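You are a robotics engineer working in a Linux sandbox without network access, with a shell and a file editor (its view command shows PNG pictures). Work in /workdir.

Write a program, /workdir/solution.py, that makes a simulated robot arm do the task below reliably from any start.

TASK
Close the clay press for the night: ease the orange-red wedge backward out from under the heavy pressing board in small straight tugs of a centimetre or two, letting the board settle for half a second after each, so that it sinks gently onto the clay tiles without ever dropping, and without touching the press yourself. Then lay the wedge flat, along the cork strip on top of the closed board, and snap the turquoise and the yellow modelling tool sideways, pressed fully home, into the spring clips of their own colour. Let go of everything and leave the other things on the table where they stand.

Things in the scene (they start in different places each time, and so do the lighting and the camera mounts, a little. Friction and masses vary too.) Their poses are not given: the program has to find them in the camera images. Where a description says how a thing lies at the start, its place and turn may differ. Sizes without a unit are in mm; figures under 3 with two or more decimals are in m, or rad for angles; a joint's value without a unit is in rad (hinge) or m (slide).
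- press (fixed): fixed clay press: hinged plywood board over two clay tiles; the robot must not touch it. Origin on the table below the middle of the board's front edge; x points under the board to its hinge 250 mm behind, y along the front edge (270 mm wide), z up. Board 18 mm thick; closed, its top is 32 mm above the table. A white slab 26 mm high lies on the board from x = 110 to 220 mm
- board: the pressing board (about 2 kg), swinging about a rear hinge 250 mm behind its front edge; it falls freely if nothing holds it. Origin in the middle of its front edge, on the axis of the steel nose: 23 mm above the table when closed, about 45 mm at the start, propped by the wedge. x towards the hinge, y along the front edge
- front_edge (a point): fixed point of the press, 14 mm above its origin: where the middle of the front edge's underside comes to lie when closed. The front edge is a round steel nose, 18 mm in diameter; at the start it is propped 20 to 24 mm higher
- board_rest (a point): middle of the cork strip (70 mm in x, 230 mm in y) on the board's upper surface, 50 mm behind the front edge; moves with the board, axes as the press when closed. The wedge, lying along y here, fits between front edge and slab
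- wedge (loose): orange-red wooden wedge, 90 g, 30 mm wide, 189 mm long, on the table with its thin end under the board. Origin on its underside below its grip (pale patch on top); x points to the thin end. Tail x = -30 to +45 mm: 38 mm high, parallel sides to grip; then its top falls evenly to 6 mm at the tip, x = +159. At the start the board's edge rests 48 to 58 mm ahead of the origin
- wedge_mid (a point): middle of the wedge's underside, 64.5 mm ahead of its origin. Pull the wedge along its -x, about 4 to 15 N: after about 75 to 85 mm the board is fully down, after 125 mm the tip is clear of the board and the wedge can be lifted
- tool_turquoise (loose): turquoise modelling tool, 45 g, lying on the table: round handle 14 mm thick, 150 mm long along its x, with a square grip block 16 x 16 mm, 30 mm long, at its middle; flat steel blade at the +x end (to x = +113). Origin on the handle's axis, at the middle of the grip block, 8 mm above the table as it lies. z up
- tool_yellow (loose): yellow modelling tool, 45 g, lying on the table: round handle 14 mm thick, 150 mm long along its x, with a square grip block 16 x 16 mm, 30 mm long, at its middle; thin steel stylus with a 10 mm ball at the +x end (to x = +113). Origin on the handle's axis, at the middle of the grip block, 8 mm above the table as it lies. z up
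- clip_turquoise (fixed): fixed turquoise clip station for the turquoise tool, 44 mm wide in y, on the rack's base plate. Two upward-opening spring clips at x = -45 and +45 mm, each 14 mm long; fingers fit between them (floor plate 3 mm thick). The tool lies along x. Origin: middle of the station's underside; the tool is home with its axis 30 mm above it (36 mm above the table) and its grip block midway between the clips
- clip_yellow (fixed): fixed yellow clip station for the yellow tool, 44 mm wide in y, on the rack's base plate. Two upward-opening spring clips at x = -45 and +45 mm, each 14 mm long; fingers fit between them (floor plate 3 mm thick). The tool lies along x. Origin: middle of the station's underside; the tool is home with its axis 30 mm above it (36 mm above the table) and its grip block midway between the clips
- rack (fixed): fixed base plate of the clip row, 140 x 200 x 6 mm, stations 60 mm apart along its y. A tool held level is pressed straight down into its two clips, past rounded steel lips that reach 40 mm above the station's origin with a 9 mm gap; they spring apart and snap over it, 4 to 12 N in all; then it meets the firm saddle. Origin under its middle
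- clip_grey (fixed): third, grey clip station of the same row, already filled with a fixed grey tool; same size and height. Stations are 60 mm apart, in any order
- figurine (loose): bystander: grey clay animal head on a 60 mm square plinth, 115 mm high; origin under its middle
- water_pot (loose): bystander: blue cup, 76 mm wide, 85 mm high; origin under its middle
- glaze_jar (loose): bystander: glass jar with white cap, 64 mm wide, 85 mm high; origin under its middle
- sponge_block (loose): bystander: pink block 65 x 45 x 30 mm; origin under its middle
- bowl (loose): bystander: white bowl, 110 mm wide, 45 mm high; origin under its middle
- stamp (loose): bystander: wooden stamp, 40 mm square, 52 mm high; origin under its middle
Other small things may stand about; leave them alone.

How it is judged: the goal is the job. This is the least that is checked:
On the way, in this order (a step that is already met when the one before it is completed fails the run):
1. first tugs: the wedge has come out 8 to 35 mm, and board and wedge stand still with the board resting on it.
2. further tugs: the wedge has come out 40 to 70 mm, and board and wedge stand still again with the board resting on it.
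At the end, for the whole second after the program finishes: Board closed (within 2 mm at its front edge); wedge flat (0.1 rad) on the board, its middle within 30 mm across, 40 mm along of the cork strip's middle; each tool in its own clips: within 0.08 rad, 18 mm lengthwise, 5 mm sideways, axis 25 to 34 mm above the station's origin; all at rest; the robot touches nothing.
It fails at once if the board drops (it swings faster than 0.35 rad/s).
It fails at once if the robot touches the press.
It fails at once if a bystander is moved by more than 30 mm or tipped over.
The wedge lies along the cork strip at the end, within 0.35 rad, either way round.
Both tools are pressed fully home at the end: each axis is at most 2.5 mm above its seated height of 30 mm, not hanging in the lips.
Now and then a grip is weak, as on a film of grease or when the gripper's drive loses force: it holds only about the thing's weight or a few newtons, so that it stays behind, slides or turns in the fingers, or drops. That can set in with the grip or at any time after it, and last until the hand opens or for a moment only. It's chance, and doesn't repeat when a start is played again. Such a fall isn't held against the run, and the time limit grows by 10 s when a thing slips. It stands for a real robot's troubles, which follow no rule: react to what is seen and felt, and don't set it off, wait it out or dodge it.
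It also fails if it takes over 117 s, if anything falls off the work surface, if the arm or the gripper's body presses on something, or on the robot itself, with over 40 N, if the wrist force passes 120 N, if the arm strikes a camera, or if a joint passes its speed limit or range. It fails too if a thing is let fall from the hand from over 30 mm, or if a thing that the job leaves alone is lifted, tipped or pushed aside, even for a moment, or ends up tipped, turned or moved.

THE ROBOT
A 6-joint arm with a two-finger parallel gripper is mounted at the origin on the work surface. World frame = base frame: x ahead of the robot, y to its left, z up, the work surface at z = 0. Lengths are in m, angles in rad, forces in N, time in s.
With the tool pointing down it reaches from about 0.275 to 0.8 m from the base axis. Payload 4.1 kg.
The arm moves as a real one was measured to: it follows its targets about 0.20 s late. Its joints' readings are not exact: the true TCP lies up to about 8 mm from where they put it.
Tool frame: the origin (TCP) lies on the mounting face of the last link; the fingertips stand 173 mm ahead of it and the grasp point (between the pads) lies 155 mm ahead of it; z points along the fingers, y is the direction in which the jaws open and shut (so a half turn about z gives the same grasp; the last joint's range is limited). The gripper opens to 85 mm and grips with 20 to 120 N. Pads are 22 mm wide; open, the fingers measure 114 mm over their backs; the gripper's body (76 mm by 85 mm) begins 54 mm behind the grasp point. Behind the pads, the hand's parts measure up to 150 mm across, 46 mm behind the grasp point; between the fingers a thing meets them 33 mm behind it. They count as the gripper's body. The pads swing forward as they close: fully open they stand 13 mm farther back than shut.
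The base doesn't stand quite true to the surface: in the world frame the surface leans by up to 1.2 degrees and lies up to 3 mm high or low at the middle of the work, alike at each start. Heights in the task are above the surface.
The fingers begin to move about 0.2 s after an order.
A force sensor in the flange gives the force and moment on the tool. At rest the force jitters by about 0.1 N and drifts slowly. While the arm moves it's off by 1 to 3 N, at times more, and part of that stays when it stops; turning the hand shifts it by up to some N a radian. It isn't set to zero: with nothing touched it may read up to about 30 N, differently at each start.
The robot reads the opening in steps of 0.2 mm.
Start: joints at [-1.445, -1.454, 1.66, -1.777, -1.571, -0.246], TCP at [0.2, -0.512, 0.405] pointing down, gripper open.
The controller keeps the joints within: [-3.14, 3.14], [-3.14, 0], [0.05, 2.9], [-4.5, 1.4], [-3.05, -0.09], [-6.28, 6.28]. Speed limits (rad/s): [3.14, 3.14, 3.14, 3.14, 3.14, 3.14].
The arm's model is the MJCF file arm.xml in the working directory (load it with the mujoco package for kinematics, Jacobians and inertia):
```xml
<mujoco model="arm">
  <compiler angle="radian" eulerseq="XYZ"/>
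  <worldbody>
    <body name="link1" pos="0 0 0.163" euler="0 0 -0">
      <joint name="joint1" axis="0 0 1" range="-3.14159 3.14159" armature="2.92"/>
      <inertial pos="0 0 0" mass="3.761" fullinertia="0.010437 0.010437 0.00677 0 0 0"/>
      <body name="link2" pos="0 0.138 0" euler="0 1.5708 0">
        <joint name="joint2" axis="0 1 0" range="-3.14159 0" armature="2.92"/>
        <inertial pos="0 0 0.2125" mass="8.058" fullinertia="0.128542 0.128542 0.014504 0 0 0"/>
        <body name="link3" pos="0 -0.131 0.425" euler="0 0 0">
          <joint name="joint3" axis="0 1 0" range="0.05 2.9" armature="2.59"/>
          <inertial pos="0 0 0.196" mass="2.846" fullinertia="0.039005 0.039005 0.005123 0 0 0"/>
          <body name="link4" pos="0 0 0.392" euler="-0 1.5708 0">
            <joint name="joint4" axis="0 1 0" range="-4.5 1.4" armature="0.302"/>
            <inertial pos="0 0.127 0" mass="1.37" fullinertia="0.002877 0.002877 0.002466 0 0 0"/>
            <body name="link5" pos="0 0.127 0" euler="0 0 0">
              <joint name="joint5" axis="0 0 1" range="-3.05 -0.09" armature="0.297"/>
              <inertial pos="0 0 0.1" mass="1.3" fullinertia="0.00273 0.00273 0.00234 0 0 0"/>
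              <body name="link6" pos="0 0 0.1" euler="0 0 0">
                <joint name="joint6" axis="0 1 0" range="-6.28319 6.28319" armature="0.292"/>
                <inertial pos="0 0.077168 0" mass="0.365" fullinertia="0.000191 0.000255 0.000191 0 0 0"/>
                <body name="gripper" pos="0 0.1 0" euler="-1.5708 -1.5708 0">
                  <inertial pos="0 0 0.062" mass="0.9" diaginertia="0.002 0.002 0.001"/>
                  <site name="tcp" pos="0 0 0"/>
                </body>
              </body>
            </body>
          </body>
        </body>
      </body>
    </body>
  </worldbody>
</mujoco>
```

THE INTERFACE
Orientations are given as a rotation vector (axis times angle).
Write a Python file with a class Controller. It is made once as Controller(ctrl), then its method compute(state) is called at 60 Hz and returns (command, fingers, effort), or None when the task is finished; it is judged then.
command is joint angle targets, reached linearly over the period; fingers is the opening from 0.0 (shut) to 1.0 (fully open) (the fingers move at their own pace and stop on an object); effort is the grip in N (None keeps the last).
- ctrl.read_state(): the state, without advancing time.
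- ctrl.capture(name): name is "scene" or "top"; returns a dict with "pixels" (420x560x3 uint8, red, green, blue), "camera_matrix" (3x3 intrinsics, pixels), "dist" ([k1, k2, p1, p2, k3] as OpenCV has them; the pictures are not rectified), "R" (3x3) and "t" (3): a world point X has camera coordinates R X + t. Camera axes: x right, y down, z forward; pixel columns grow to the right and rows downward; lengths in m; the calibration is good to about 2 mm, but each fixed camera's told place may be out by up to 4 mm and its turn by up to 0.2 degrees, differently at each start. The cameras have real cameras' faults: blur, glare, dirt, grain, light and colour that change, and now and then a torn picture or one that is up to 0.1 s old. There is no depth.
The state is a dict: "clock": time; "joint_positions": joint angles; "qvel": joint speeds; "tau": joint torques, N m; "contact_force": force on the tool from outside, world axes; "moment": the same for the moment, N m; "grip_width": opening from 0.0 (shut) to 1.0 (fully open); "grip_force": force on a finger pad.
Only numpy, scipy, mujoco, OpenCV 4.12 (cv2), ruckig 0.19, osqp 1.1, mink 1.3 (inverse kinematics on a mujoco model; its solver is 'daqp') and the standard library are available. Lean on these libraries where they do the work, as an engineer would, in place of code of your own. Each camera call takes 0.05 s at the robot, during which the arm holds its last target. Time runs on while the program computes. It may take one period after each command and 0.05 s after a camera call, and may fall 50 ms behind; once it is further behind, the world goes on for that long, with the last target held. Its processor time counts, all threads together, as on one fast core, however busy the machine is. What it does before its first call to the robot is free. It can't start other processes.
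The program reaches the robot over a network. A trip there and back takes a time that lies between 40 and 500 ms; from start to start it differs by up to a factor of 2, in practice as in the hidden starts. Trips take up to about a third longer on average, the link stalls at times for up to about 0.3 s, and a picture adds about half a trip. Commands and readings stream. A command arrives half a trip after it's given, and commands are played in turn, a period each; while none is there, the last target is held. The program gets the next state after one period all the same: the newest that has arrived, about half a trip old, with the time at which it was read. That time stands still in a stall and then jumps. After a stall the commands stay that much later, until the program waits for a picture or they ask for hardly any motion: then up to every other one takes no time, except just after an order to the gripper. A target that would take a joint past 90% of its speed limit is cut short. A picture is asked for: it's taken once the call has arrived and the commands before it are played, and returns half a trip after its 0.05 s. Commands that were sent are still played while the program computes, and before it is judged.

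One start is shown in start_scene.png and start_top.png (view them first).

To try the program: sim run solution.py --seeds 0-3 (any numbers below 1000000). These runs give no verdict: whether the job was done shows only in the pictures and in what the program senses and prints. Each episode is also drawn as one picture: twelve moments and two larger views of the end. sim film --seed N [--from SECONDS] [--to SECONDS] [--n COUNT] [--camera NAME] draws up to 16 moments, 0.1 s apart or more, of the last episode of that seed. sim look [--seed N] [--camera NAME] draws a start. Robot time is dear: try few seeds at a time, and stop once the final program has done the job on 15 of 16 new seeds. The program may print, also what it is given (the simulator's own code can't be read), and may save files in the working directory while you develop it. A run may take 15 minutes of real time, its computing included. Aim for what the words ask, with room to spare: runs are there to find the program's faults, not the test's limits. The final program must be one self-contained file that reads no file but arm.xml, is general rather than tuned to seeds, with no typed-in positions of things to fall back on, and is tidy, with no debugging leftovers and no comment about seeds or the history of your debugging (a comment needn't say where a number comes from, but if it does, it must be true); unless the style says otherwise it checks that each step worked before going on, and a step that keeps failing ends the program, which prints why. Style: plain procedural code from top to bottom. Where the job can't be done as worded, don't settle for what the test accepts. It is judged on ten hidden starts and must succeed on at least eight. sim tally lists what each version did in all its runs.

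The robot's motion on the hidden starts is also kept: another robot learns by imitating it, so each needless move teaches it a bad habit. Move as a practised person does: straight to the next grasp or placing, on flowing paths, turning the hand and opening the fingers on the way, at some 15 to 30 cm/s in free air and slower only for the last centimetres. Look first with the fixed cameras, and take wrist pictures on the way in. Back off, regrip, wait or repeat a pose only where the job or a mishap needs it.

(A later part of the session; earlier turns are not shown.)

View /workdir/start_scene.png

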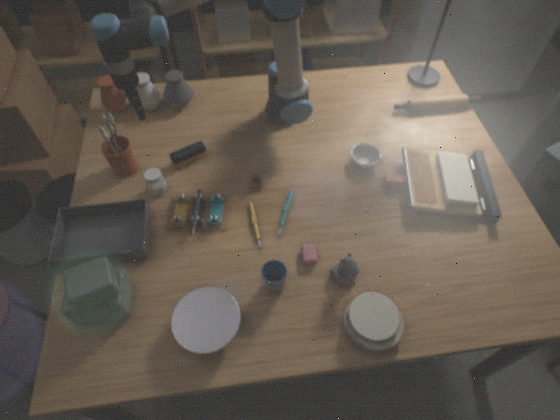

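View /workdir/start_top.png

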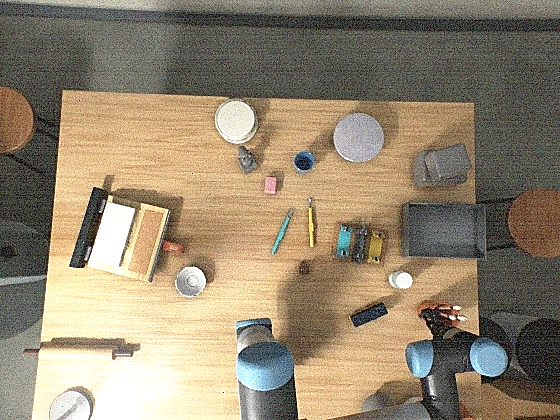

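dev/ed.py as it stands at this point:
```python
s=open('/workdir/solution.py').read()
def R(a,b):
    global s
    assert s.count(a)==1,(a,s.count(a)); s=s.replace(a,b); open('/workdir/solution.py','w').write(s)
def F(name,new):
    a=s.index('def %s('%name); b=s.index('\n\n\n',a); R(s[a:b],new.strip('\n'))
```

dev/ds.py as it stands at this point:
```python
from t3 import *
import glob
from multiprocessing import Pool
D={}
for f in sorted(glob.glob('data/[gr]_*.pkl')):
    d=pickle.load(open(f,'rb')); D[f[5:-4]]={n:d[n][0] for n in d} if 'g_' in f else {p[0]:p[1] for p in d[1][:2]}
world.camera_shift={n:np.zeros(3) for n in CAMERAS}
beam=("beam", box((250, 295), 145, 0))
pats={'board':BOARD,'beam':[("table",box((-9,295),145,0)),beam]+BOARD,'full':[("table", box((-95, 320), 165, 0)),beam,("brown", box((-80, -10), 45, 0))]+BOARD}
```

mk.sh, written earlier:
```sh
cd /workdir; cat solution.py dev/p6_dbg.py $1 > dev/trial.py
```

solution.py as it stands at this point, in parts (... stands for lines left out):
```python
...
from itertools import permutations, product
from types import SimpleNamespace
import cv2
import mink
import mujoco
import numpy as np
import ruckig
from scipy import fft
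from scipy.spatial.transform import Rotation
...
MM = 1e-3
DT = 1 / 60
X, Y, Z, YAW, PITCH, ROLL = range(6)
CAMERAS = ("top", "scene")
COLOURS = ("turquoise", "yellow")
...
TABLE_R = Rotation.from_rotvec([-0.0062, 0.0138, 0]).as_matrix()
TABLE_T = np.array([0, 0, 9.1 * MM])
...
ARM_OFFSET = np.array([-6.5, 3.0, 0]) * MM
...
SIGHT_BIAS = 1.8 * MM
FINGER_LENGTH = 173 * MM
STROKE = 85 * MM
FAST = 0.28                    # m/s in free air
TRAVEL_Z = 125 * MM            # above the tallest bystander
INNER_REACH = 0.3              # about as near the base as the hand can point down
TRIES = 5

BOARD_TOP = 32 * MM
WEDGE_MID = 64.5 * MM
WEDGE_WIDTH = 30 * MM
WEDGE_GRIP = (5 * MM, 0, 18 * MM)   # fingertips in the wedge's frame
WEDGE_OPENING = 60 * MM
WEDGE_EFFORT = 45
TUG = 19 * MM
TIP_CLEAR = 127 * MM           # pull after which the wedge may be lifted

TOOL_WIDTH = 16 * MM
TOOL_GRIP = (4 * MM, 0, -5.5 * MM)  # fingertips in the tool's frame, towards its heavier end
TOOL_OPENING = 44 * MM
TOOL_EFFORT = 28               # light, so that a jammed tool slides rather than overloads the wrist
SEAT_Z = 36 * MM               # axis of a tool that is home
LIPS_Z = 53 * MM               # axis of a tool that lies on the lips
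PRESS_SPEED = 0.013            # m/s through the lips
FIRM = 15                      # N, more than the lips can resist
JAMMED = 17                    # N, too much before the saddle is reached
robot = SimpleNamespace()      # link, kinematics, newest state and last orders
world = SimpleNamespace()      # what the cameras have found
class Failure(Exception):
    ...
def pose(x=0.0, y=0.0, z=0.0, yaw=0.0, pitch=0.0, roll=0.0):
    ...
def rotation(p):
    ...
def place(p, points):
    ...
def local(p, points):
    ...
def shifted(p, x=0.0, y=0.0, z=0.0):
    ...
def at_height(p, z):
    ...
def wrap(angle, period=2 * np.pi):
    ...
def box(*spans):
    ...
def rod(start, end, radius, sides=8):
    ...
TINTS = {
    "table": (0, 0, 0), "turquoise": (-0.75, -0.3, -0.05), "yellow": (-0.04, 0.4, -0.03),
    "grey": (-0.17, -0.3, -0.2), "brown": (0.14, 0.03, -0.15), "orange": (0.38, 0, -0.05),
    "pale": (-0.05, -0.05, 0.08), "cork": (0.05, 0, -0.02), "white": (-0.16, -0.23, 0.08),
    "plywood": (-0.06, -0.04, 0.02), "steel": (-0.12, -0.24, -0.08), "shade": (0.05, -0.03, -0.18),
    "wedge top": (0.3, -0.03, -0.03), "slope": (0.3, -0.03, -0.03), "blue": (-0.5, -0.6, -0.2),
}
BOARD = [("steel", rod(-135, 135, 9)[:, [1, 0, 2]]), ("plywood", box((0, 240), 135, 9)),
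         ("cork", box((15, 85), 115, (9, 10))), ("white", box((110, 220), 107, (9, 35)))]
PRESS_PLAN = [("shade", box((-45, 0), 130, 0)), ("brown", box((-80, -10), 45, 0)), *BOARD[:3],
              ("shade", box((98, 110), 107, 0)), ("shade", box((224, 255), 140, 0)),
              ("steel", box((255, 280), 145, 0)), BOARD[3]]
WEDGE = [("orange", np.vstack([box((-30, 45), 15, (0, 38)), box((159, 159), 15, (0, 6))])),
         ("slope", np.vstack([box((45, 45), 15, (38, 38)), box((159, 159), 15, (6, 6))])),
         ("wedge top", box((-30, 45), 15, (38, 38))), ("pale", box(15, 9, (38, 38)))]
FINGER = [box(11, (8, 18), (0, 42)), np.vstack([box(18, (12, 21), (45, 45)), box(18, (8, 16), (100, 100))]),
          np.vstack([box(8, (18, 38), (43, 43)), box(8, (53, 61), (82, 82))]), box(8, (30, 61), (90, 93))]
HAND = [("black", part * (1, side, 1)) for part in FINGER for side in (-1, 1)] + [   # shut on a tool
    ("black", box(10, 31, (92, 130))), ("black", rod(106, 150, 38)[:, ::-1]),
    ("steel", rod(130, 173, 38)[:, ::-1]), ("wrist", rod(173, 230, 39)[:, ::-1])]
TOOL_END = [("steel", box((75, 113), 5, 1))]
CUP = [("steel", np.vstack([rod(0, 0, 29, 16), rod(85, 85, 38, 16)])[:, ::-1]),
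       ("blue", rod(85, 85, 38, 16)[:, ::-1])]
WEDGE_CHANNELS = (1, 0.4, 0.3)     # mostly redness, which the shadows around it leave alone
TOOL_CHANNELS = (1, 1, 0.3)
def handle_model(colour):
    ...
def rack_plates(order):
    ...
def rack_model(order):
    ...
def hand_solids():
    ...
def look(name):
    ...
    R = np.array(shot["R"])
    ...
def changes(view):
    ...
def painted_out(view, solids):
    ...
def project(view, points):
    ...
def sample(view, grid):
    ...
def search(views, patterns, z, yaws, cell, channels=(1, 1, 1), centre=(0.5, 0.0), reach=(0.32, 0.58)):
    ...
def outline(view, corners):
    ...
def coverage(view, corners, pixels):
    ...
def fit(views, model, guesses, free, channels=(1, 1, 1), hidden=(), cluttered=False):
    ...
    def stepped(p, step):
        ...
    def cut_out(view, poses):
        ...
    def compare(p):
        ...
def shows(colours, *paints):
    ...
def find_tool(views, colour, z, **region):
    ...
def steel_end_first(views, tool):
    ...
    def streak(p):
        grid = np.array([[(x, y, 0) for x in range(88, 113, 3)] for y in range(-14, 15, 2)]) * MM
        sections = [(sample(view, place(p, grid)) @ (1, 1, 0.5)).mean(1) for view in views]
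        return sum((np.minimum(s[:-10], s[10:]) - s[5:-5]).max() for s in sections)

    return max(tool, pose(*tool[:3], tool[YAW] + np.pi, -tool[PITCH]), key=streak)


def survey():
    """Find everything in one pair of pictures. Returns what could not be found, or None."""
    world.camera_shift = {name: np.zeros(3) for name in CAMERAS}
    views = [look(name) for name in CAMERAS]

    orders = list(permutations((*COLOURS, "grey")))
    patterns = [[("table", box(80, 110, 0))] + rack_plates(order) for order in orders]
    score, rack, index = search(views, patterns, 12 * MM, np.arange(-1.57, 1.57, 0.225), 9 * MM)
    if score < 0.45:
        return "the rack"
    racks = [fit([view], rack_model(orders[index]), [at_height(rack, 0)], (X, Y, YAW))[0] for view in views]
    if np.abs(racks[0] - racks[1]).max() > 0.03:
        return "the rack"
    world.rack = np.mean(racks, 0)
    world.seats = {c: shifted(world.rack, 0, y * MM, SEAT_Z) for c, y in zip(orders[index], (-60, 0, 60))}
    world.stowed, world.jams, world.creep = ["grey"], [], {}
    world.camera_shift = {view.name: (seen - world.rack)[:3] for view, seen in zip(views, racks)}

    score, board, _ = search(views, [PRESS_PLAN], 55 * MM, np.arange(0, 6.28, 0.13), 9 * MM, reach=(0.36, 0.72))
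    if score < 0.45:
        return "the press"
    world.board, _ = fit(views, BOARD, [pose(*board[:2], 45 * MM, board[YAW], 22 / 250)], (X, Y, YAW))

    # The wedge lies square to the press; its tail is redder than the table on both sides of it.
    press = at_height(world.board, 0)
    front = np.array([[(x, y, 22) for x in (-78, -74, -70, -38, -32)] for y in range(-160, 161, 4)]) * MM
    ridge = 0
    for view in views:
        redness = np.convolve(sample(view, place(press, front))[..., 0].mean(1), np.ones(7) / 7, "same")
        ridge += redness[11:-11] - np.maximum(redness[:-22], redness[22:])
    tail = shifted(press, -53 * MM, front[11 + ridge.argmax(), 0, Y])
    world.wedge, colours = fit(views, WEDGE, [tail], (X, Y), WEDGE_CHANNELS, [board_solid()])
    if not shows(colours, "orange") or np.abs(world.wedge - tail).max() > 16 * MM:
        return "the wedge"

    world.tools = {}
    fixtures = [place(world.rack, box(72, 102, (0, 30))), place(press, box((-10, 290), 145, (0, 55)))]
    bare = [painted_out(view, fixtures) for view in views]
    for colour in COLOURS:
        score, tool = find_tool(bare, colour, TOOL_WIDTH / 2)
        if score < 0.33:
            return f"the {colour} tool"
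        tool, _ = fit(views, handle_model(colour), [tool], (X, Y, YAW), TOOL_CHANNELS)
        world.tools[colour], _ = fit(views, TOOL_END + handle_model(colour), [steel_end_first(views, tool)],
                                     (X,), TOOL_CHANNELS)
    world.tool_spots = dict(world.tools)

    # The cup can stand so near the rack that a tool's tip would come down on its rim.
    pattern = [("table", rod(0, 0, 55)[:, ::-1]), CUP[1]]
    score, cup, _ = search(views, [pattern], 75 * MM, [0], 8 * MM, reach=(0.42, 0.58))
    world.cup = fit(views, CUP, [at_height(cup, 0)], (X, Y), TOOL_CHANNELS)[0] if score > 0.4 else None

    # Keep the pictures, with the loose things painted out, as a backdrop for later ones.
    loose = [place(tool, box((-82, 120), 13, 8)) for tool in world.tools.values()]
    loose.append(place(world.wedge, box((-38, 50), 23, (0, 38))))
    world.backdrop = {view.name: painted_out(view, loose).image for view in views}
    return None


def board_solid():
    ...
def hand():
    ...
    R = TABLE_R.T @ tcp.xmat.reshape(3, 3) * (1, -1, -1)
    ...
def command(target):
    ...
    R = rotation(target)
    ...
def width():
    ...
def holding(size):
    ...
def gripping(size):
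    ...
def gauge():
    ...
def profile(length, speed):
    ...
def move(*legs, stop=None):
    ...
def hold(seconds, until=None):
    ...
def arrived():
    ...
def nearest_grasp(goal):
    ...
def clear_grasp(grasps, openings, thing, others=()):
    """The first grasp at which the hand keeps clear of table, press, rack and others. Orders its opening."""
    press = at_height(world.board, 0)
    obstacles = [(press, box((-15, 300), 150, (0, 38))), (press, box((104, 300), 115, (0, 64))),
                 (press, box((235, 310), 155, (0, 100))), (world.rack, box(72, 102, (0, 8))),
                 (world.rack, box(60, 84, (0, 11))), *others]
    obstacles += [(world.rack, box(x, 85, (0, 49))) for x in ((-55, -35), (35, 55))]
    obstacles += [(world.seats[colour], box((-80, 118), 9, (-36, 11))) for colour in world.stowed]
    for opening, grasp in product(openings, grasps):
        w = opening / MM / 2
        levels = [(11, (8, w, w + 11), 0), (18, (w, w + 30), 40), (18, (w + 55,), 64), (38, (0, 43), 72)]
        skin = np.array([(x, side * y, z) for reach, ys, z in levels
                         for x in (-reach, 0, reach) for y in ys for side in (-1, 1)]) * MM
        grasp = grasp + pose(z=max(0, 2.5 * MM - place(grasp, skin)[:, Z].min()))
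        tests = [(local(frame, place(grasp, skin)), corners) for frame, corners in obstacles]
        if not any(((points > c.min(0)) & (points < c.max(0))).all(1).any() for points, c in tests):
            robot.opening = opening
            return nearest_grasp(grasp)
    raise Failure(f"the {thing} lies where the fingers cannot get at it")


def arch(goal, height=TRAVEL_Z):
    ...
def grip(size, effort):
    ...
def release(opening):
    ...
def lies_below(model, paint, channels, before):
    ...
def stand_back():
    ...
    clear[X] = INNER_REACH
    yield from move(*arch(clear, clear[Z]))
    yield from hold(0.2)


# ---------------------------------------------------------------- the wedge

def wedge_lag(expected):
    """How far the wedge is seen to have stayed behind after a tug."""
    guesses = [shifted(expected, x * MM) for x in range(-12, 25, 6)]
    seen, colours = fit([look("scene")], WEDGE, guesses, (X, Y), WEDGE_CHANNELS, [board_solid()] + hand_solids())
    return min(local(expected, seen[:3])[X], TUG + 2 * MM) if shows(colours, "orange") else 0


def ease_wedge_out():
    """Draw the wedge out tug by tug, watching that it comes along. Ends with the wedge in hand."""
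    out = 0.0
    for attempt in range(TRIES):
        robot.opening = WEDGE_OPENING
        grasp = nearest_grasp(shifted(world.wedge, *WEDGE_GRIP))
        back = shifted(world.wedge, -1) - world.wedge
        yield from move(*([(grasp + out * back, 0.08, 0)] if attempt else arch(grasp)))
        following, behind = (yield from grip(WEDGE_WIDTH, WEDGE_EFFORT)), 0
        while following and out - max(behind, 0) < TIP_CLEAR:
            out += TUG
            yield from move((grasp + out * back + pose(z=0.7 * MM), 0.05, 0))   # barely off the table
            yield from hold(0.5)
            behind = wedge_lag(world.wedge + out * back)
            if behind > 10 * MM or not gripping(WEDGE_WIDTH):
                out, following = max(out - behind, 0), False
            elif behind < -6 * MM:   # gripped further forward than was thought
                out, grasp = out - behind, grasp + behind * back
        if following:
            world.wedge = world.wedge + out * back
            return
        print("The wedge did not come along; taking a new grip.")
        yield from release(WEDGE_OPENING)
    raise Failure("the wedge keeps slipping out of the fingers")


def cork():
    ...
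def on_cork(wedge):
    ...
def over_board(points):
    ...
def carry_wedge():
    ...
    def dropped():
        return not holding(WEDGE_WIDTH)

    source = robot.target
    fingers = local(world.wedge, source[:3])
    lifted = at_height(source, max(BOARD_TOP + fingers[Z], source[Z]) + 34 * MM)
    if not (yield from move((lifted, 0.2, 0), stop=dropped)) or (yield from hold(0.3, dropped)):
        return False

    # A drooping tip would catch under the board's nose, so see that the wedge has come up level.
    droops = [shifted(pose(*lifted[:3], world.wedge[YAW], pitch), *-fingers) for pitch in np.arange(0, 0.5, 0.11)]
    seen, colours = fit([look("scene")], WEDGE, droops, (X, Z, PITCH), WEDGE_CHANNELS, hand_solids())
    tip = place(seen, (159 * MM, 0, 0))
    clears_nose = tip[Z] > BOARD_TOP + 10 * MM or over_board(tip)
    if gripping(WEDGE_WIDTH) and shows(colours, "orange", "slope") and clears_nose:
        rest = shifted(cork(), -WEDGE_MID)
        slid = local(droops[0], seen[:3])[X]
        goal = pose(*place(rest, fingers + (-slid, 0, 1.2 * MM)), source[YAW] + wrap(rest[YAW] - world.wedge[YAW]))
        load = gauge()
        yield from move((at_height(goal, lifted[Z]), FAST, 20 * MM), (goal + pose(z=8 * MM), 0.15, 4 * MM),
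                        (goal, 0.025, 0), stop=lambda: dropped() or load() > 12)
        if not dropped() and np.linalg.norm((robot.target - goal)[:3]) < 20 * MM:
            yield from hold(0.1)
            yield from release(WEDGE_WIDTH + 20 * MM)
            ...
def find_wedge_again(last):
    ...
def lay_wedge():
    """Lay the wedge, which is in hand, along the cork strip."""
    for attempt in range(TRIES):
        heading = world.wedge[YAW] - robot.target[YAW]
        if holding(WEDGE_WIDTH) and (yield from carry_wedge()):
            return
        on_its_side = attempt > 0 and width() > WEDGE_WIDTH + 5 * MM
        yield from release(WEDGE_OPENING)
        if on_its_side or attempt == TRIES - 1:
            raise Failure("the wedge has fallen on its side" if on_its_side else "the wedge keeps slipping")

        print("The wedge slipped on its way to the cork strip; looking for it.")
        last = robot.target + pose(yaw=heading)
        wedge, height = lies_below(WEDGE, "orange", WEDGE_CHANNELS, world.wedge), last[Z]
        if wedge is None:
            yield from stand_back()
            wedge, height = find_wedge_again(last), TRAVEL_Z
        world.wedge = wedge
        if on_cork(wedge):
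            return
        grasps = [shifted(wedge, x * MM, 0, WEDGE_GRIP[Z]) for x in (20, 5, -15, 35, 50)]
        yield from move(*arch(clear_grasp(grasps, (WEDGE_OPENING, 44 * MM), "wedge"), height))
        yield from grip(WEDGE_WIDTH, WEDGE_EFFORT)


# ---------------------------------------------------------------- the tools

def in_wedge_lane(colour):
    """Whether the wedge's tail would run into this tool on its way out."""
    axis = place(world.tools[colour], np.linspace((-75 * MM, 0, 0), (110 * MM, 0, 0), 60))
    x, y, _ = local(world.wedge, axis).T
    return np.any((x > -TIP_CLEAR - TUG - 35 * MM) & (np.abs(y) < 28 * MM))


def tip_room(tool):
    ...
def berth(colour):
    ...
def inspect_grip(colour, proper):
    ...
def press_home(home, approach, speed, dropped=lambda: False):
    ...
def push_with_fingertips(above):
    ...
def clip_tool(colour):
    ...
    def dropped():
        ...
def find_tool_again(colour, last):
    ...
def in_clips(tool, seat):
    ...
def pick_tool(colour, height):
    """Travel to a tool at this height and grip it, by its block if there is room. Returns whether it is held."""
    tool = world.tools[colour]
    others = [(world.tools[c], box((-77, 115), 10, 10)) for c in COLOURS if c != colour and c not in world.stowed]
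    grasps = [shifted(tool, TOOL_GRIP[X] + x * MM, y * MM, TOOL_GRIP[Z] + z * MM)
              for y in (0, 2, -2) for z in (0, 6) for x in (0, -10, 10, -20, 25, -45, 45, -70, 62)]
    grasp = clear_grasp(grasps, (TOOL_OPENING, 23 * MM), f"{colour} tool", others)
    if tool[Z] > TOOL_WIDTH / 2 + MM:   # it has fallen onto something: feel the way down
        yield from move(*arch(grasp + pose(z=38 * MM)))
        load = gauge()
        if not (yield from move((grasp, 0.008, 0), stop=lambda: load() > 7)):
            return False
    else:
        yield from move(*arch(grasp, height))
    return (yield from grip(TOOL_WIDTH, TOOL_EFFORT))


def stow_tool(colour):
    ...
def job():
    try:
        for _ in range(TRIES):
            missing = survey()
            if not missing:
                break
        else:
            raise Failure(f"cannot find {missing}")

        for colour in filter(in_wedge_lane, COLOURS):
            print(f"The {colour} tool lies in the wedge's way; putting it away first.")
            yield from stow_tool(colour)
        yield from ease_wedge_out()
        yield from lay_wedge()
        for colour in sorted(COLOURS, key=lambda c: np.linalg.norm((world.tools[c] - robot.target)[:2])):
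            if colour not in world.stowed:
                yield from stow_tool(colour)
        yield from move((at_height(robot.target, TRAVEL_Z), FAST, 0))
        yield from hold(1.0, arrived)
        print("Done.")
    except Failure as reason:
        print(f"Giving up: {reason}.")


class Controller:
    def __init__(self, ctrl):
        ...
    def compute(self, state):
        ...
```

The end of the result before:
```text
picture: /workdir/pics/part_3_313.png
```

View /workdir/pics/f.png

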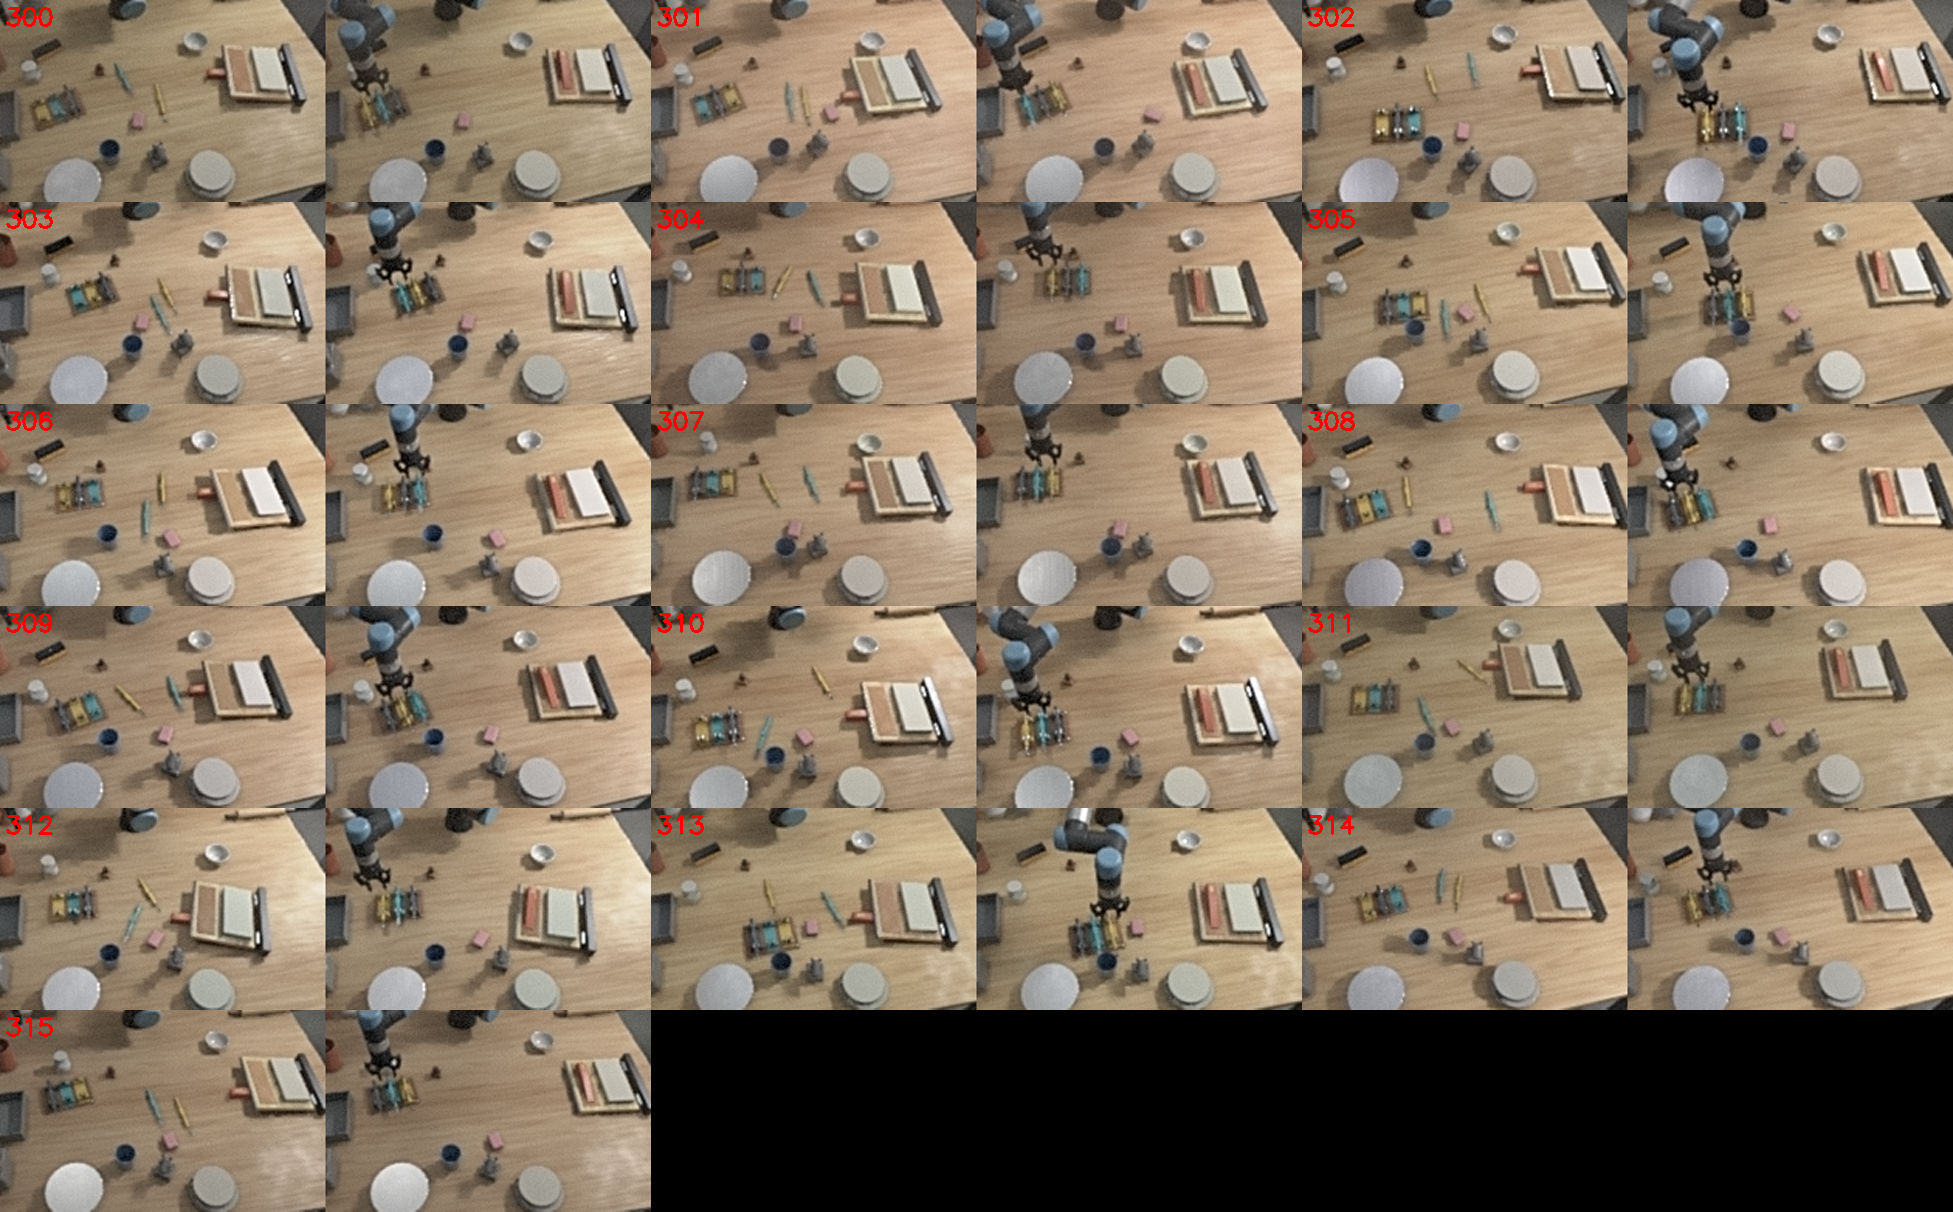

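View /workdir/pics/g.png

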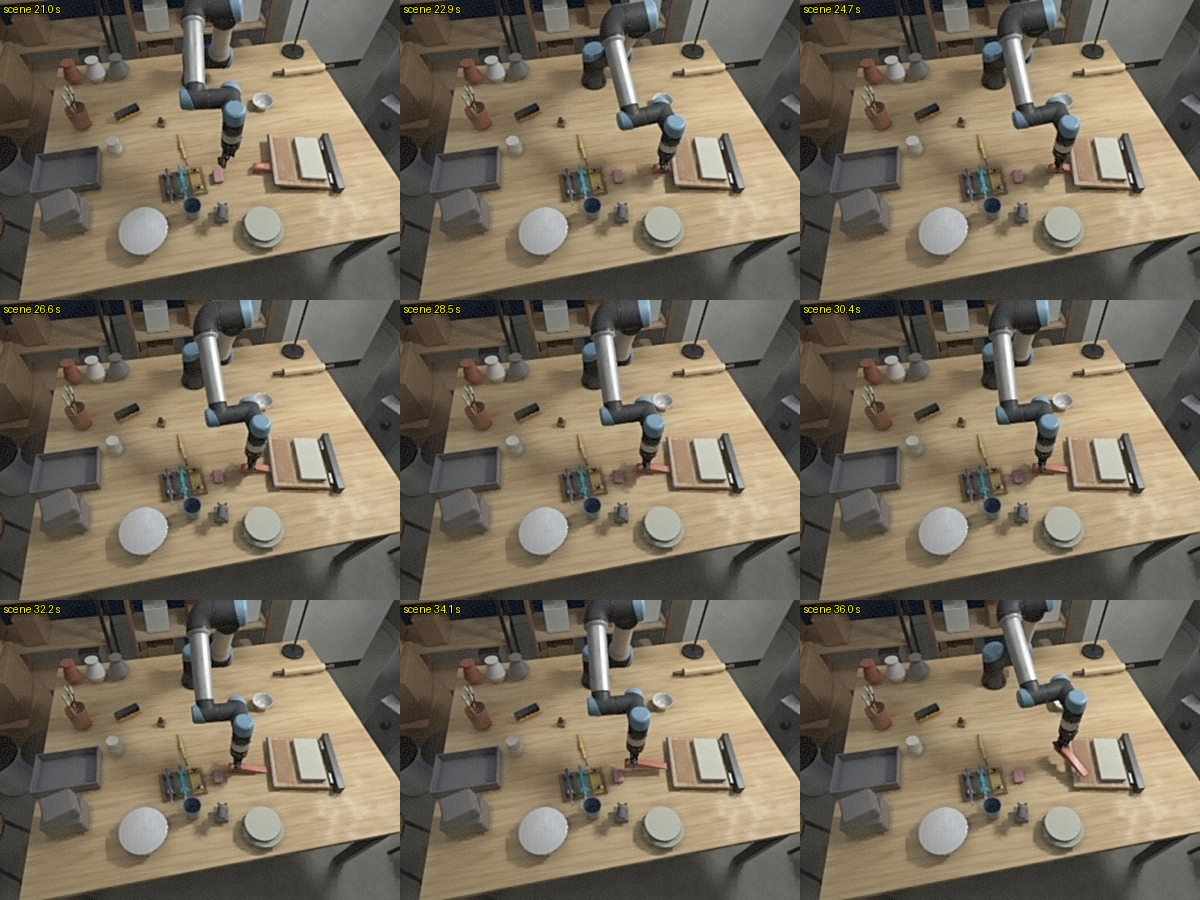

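```bash
cd /workdir/dev; python - <<'E'
from ed import R,F
R("""painted_out(view, loose).image for view in views}
""","""painted_out(view, loose).image for view in views}
    bare = [painted_out(view, loose) for view in bare]
    world.low_things, world.tall_things = map_bystanders(bare, 25 * MM, 1), map_bystanders(bare, 85 * MM, -0.03)
""")
R("def survey(",'''def map_bystanders(views, z, max_redness):
    """Points at height z that both cameras see as bluer than the wood: grey, white, blue or pink things."""
    grid = np.stack(np.meshgrid(np.arange(0.25, 0.9, 4 * MM), np.arange(-0.45, 0.45, 4 * MM), [z]), -1)[:, :, 0]
    plans = np.array([cv2.blur(sample(view, grid), (3, 3)) for view in views])
    plans -= np.median(plans, (1, 2), keepdims=True)
    redness, blueness = plans[..., 0], -plans[..., 1]
    taken = (blueness.min(0) > 0.08) & (blueness.mean(0) > 0.15) & (redness.min(0) < max_redness)
    return grid[cv2.morphologyEx(np.uint8(taken), cv2.MORPH_OPEN, np.ones((5, 5))) > 0]


def room(p, outlines, points):
    """The least distance, seen from above, between some points and boxes given in the frame of pose p."""
    xy = local(p, points)[:, :2]
    gaps = [np.maximum(corners.min(0)[:2] - xy, xy - corners.max(0)[:2]).max(1) for corners in outlines]
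    return np.min(gaps, initial=np.inf)


def survey(''')
R("def wedge_lag(",'''def plan_pull():
    """The wedge's change of pose per metre of pull.

    It is straight back. Only to pass a bystander does the tail follow a slanting line, the tip trailing in its lane.
    """
    def pull(slant):
        return shifted(world.wedge, -1, slant) - world.wedge + pose(yaw=-slant / (159 * MM))

    def crowding(slant, outlines, things):
        return np.array([max(10 * MM - room(p, outlines, things), 0) for p in lane(pull(slant))])

    low = [box((-30, 45), 15, 0), box((-6, 16), 31, 0)], world.low_things      # tail and fingers
    tall = [box((-35, 45), 45, 0), box((-12, 22), 70, 0)], world.tall_things   # the hand's body and knuckles
    slants = [0] if not (crowding(0, *low).any() or crowding(0, *tall).any()) else np.arange(-7, 8) / 10
    slant = min(slants, key=lambda s: (crowding(s, *low) + crowding(s, *tall)).sum() + 5 * MM * abs(s))
    if crowding(slant, *low).max() > 15 * MM:
        raise Failure("the wedge cannot come out without pushing something aside")
    return pull(slant)


def lane(back):
    """Poses of the wedge on its way out."""
    return [world.wedge + out * back for out in np.linspace(0, TIP_CLEAR + 12 * MM, 12)]


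def wedge_lag(''')
F("in_wedge_lane",'''
def in_wedge_lane(colour, back):
    """Whether the wedge's tail would run into this tool on its way out."""
    axis = place(world.tools[colour], np.linspace((-70 * MM, 0, 0), (108 * MM, 0, 0), 60))
    return min(room(p, [box((-30, 159), 15, 0)], axis) for p in lane(back)) < 12 * MM
''')
R("def ease_wedge_out():","def ease_wedge_out(back):")
R("""    out = 0.0
    for attempt in range(TRIES):
        robot.opening = WEDGE_OPENING
""","""    out, robot.opening = 0.0, WEDGE_OPENING
    for attempt in range(TRIES):
""")
R("        back = shifted(world.wedge, -1) - world.wedge\n","")
R("""new grip.")
        yield from release(WEDGE_OPENING)""","""new grip.")
        yield from release(WEDGE_LOOSE)""")
R("""        yield from release(WEDGE_OPENING)
        if on_its""","""        yield from release(WEDGE_OPENING if on_its_side else WEDGE_LOOSE)
        if on_its""")
R("(WEDGE_OPENING, 44 * MM)","(WEDGE_OPENING, WEDGE_LOOSE)")
R("release(WEDGE_WIDTH + 20 * MM)","release(WEDGE_LOOSE)")
R("WEDGE_EFFORT = ","WEDGE_LOOSE = 44 * MM          # opening that just lets go of it\nWEDGE_EFFORT = ")
R("""        for colour in filter(in_wedge_lane, COLOURS):
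            print(f"The {colour} tool lies in the wedge's way; putting it away first.")
            yield from stow_tool(colour)
        yield from ease_wedge_out()
""","""        back = plan_pull()
        for colour in COLOURS:
            if in_wedge_lane(colour, back):
                print(f"The {colour} tool lies in the wedge's way; putting it away first.")
                yield from stow_tool(colour)
        yield from ease_wedge_out(back)
""")
R("""    return pull(slant)
""","""    if slant:
        print(f"Something stands by the wedge's lane; slanting the pull by {np.degrees(np.arctan(slant)):.0f} degrees.")
    return pull(slant)
""")
R("""        if not any(((points > c.min(0)) & (points < c.max(0))).all(1).any() for points, c in tests):
""","""        blocked = any(((points > c.min(0)) & (points < c.max(0))).all(1).any() for points, c in tests)
        crowded = opening > min(openings) and room(grasp, [box(11, w + 11, 0)], world.low_things) < 6 * MM
        if not blocked and not crowded:
""")
R("(TOOL_OPENING, 23 * MM)","(TOOL_OPENING, 32 * MM, 24 * MM)")
R("""    for opening, grasp in product(openings, grasps):
""","""    # The narrowest opening leaves little room for error, so it comes last.
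    for grasp, opening in [*product(grasps, openings[:-1]), *product(grasps, openings[-1:])]:
""")
E
cd ..; sh dev/mk.sh; sim run dev/trial.py --seeds 301,312,313 | grep -v "fit insp"; cat > dev/t20.py <<'E'
from ds import *
def one(k):
    robot.ctrl=SimpleNamespace(capture=lambda n:D[k][n]); r=survey(); v=look('top'); b=plan_pull()
    im=cv2.resize(D[k]['top']['pixels'][120:300,170:350],None,fx=2,fy=2,interpolation=cv2.INTER_CUBIC); f=lambda P:np.int32((project(v,P)-(170,120)+.5)*2)
    for P,c in((world.low_things,(0,255,0)),(world.tall_things,(255,0,0))):
        for u in f(P): cv2.circle(im,tuple(u.tolist()),0,c,-1)
    for p in lane(b)[::11]: cv2.polylines(im,[cv2.convexHull(f(place(p,box((-30,16),31,(25,25)))))],True,(0,0,255))
    cv2.putText(im,k+' %.1f'%(-b[3]*.159),(5,350),0,.5,(0,0,0))
    print(k,r,round(-b[3]*.159,1),[int(in_wedge_lane(c,b)) for c in COLOURS],[round(room(t,[box(11,33,0)],world.low_things)*1e3) for t in world.tools.values()],[round(room(t,[box(20,72,0),box(40,45,0)],world.tall_things)*1e3) for t in world.tools.values()],flush=True)
    return im
sheet(Pool(4).map(one,[k for k in D if len(k)>5 and (k[0]=='g' or 'g'+k[1:] not in D)])[-25:],5)
E
OMP_NUM_THREADS=1 python dev/t20.py; sim tally | tail -2
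```

View /workdir/pics/f.png

```text
seed 301: ran (45.22 s, 0.79 s of it while the program computed)
  peaks (forces smoothed over 0.04 s; joint_speed as a share of its limit): {'wrist_N': 28.63, 'joint_speed': 0.64}
  printed:
    Something stands by the wedge's lane; slanting the pull by 11 degrees.
    The yellow tool lies in the wedge's way; putting it away first.
    8.22 inspect_grip [-1.8 -0.5]
    11.97 press_home home lips 5.6 side -1.3 end F [-6.1  6.1 20. ] M [ 1.85  1.78 -0.02] dz 0.1
    26.72 ease_wedge_out [[1, 2, 5, 4, 4, 3, 1], [-5, -5, -5, -6, -6, -6, -7]]
    28.28   fit carry_wedge [ 0.1  0.  -7.1] [0.    0.027] [0.56 0.02]
    31.29   fit carry_wedge [  9.1 -10.    0. ] [0. 0.] [0.49 0.26]
    31.29 carry_wedge True
    37.88 inspect_grip [-1.9 -6.8]
    41.59 press_home home lips 5.7 side -1.7 end F [-5.1  7.2 18.6] M [ 1.98  1.59 -0.03] dz 0.4
    Done.
    log data/r_627855.pkl
seed 312: ran (50.86 s, 0.68 s of it while the program computed)
  peaks (forces smoothed over 0.04 s; joint_speed as a share of its limit): {'wrist_N': 43.33, 'joint_speed': 0.63}
  printed:
    The turquoise tool lies in the wedge's way; putting it away first.
    7.92 inspect_grip [ 0.5 -8.1]
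    11.70 press_home home lips 6.0 side -0.7 end F [-7.6  6.  21.1] M [ 1.65  2.36 -0.03] dz 0.1
    26.12 ease_wedge_out [[3, 3, 2, 4, 3, 3, 2], [4, 4, 5, 5, 5, 5, 5]]
    27.93   fit carry_wedge [ 1.9 -0.   6.4] [ 0.    -0.016] [ 0.56 -0.04]
    31.07   fit carry_wedge [-0.3 -2.9  0. ] [0. 0.] [0.52 0.22]
    31.07 carry_wedge True
    The yellow tool needs a new grip; looking for it.
    36.06 lies_below [ 0.4371 -0.0122  0.008   0.2976  0.      0.    ]
    41.04 inspect_grip [0.5 5.9]
    47.07 press_home home lips 35.8 side -1.1 end F [-16.8  11.7  35.8] M [2.99 4.09 0.02] dz 2.2
    Done.
    log data/r_817953.pkl
seed 313: ran (45.21 s, 0.44 s of it while the program computed)
  peaks (forces smoothed over 0.04 s; joint_speed as a share of its limit): {'wrist_N': 28.14, 'joint_speed': 0.62}
  printed:
    Something stands by the wedge's lane; slanting the pull by 6 degrees.
    The turquoise tool lies in the wedge's way; putting it away first.
    8.33 inspect_grip [ 2.4 -5.5]
    12.28 press_home home lips 4.3 side 3.2 end F [-11.3   6.6  19.1] M [ 1.96  3.08 -0.03] dz -0.1
    26.52 ease_wedge_out [[2, 3, 2, 1, 1, 2, 1], [-4, -3, -3, -3, -3, -3, -3]]
    28.04   fit carry_wedge [ 2.5 -0.  -4.7] [0.    0.007] [0.61 0.07]
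    31.11   fit carry_wedge [ 2.8 -4.8  0. ] [0. 0.] [0.57 0.33]
    31.11 carry_wedge True
    37.75 inspect_grip [ 1.9 -0.6]
    41.60 press_home home lips 5.2 side 3.2 end F [-10.4   5.7  19.2] M [ 1.66  3.06 -0.06] dz -0.0
    Done.
    log data/r_677648.pkl
seed 301 drawn, picture: /workdir/pics/film_76_301.png
seed 312 drawn, picture: /workdir/pics/film_76_312.png
seed 313 drawn, picture: /workdir/pics/film_76_313.png
3 run
g_385187 None -0.0 [0, 0] [185, 70] [219, 26]
g_554790 None -0.0 [1, 1] [98, 166] [167, 177]
g_429886 None -0.0 [0, 0] [138, 58] [150, 99]
g_500836 None -0.0 [0, 1] [162, 39] [99, 93]
g_410028 None -0.0 [0, 0] [157, 143] [209, 188]
g_613139 None -0.0 [0, 0] [202, 20] [208, 69]
g_482965 None -0.0 [0, 0] [246, 65] [248, 110]
g_508723 None -0.0 [0, 0] [114, 211] [92, 179]
g_624152 None -0.0 [0, 0] [131, 123] [157, 124]
g_780433 None -0.0 [0, 1] [208, 143] [177, 123]
g_702671 None -0.0 [0, 0] [270, 126] [229, 168]
g_679395 None -0.0 [0, 0] [194, 164] [182, 187]
g_661882 None -0.0 [1, 0] [178, 80] [199, 75]
g_922539 None -0.0 [0, 0] [52, 139] [133, 175]
g_685691 None -0.0 [0, 0] [113, 55] [95, 137]
g_741742 None -0.0 [0, 0] [25, 165] [59, 189]
r_468234 None -0.0 [0, 0] [214, 191] [174, 130]
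r_597155 None -0.0 [0, 1] [51, 142] [150, 142]
r_555189 None -0.0 [0, 1] [120, 162] [127, 106]
r_674038 None -0.0 [0, 0] [86, 198] [99, 180]
r_486409 None -0.0 [0, 0] [164, 26] [226, 137]
Something stands by the wedge's lane; slanting the pull by 11 degrees.
r_627855 None 0.2 [0, 1] [95, 42] [176, 153]
r_586193 None -0.0 [0, 0] [73, 173] [91, 188]
Something stands by the wedge's lane; slanting the pull by 6 degrees.
r_677648 None 0.1 [1, 0] [59, 174] [155, 205]
r_787388 None -0.0 [1, 0] [144, 68] [171, 89]
r_817953 None -0.0 [1, 0] [53, 189] [112, 185]
version 18, dev/trial.py: 3 runs, on seeds 301,312-313; peak wrist force 43 N, highest fall 0 mm, largest shift of a thing to be left alone 0 mm
The program as it stands hasn't run.
```

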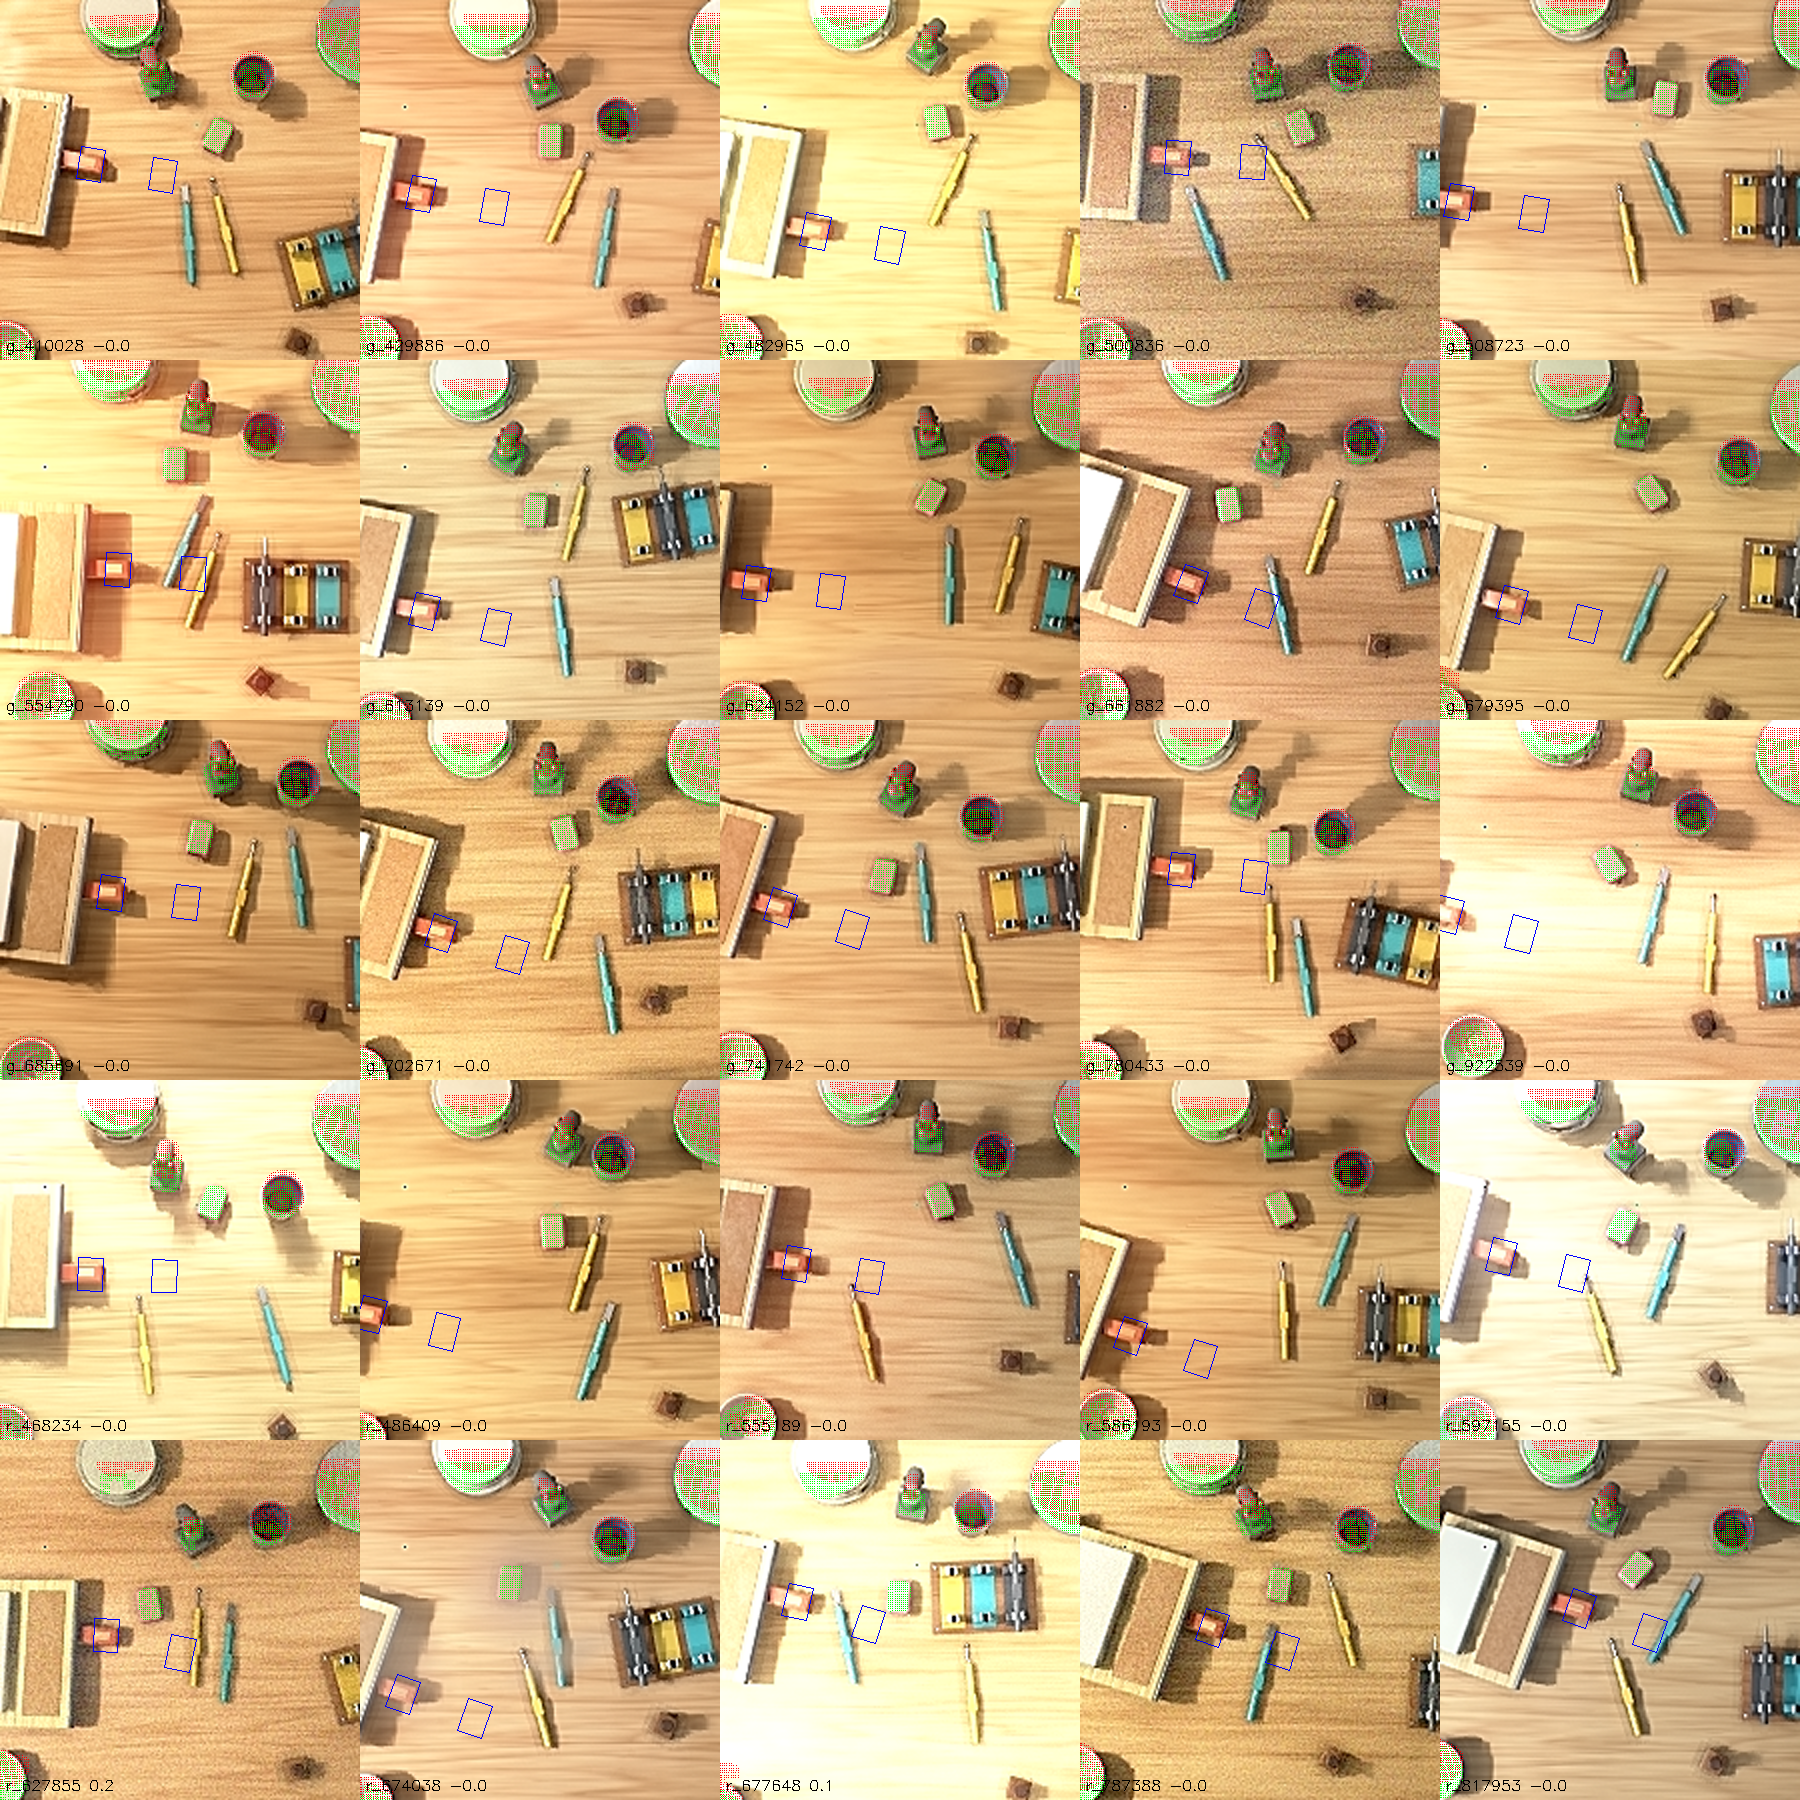

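```bash
cd /workdir/dev; python - <<'E'
from ed import R,F
import ed
a=ed.s.index("    # It needs a new grip."); b=ed.s.index("def find_tool_again")
R(ed.s[a:b],'''    # It needs a new grip: lay it where it first lay, and let the table level it.
    world.tools[colour] = world.tool_spots[colour]
    spot = shifted(world.tools[colour], *fingers) + pose(z=4 * MM)
    spot[YAW] = home[YAW] + wrap(spot[YAW] - seat[YAW])
    way_back = arch(spot)[:2] if np.linalg.norm((spot - robot.target)[:2]) > 30 * MM else []
    load = gauge()
    yield from move(*way_back, (spot, 0.07, 0), stop=lambda: dropped() or load() > FIRM)
    return False


''')
R("""        print(f"Something stands by the wedge's lane; slanting the pull by {np.degrees(np.arctan(slant)):.0f} degrees.")""","""        print(f"Slanting the pull by {np.degrees(np.arctan(slant)):.0f} degrees to pass a bystander.")""")
E
cd ..; awk 'length>120' solution.py; python -m pyflakes solution.py; sim run solution.py --seeds 400-407 | grep -v drawn; sim tally | tail -1
```

```text
seed 400: ran (46.84 s, 0.48 s of it while the program computed)
  peaks (forces smoothed over 0.04 s; joint_speed as a share of its limit): {'wrist_N': 27.67, 'joint_speed': 0.61}
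  printed:
    Done.
seed 401: ran (45.53 s, 0.42 s of it while the program computed)
  peaks (forces smoothed over 0.04 s; joint_speed as a share of its limit): {'wrist_N': 33.33, 'joint_speed': 0.66}
  printed:
    Done.
seed 402: ran (49.81 s, 0.42 s of it while the program computed)
  peaks (forces smoothed over 0.04 s; joint_speed as a share of its limit): {'wrist_N': 31.49, 'joint_speed': 0.64}
  printed:
    The turquoise tool lies in the wedge's way; putting it away first.
    The wedge did not come along; taking a new grip.
    The wedge did not come along; taking a new grip.
    Done.
seed 403: ran (53.17 s, 0.84 s of it while the program computed)
  peaks (forces smoothed over 0.04 s; joint_speed as a share of its limit): {'wrist_N': 29.17, 'joint_speed': 0.64}
  printed:
    The wedge did not come along; taking a new grip.
    The turquoise tool needs a new grip; looking for it.
    Done.
seed 404: ran (49.41 s, 0.53 s of it while the program computed)
  peaks (forces smoothed over 0.04 s; joint_speed as a share of its limit): {'wrist_N': 32.73, 'joint_speed': 0.61}
  printed:
    The turquoise tool lies in the wedge's way; putting it away first.
    The turquoise tool needs a new grip; looking for it.
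    Done.
seed 405: ran (43.72 s, 0.47 s of it while the program computed)
  peaks (forces smoothed over 0.04 s; joint_speed as a share of its limit): {'wrist_N': 28.63, 'joint_speed': 0.62}
  printed:
    Done.
seed 406: ran (48.19 s, 0.53 s of it while the program computed)
  peaks (forces smoothed over 0.04 s; joint_speed as a share of its limit): {'wrist_N': 29.96, 'joint_speed': 0.63}
  printed:
    The yellow tool lies in the wedge's way; putting it away first.
    Done.
seed 407: ran (52.78 s, 0.42 s of it while the program computed)
  peaks (forces smoothed over 0.04 s; joint_speed as a share of its limit): {'wrist_N': 59.42, 'joint_speed': 0.66}
  printed:
    The yellow tool needs a new grip; looking for it.
    Done.
8 run
version 19, solution.py as it stands: 8 runs, on seeds 400-407; peak wrist force 59 N, highest fall 0 mm, largest shift of a thing to be left alone 9 mm
```

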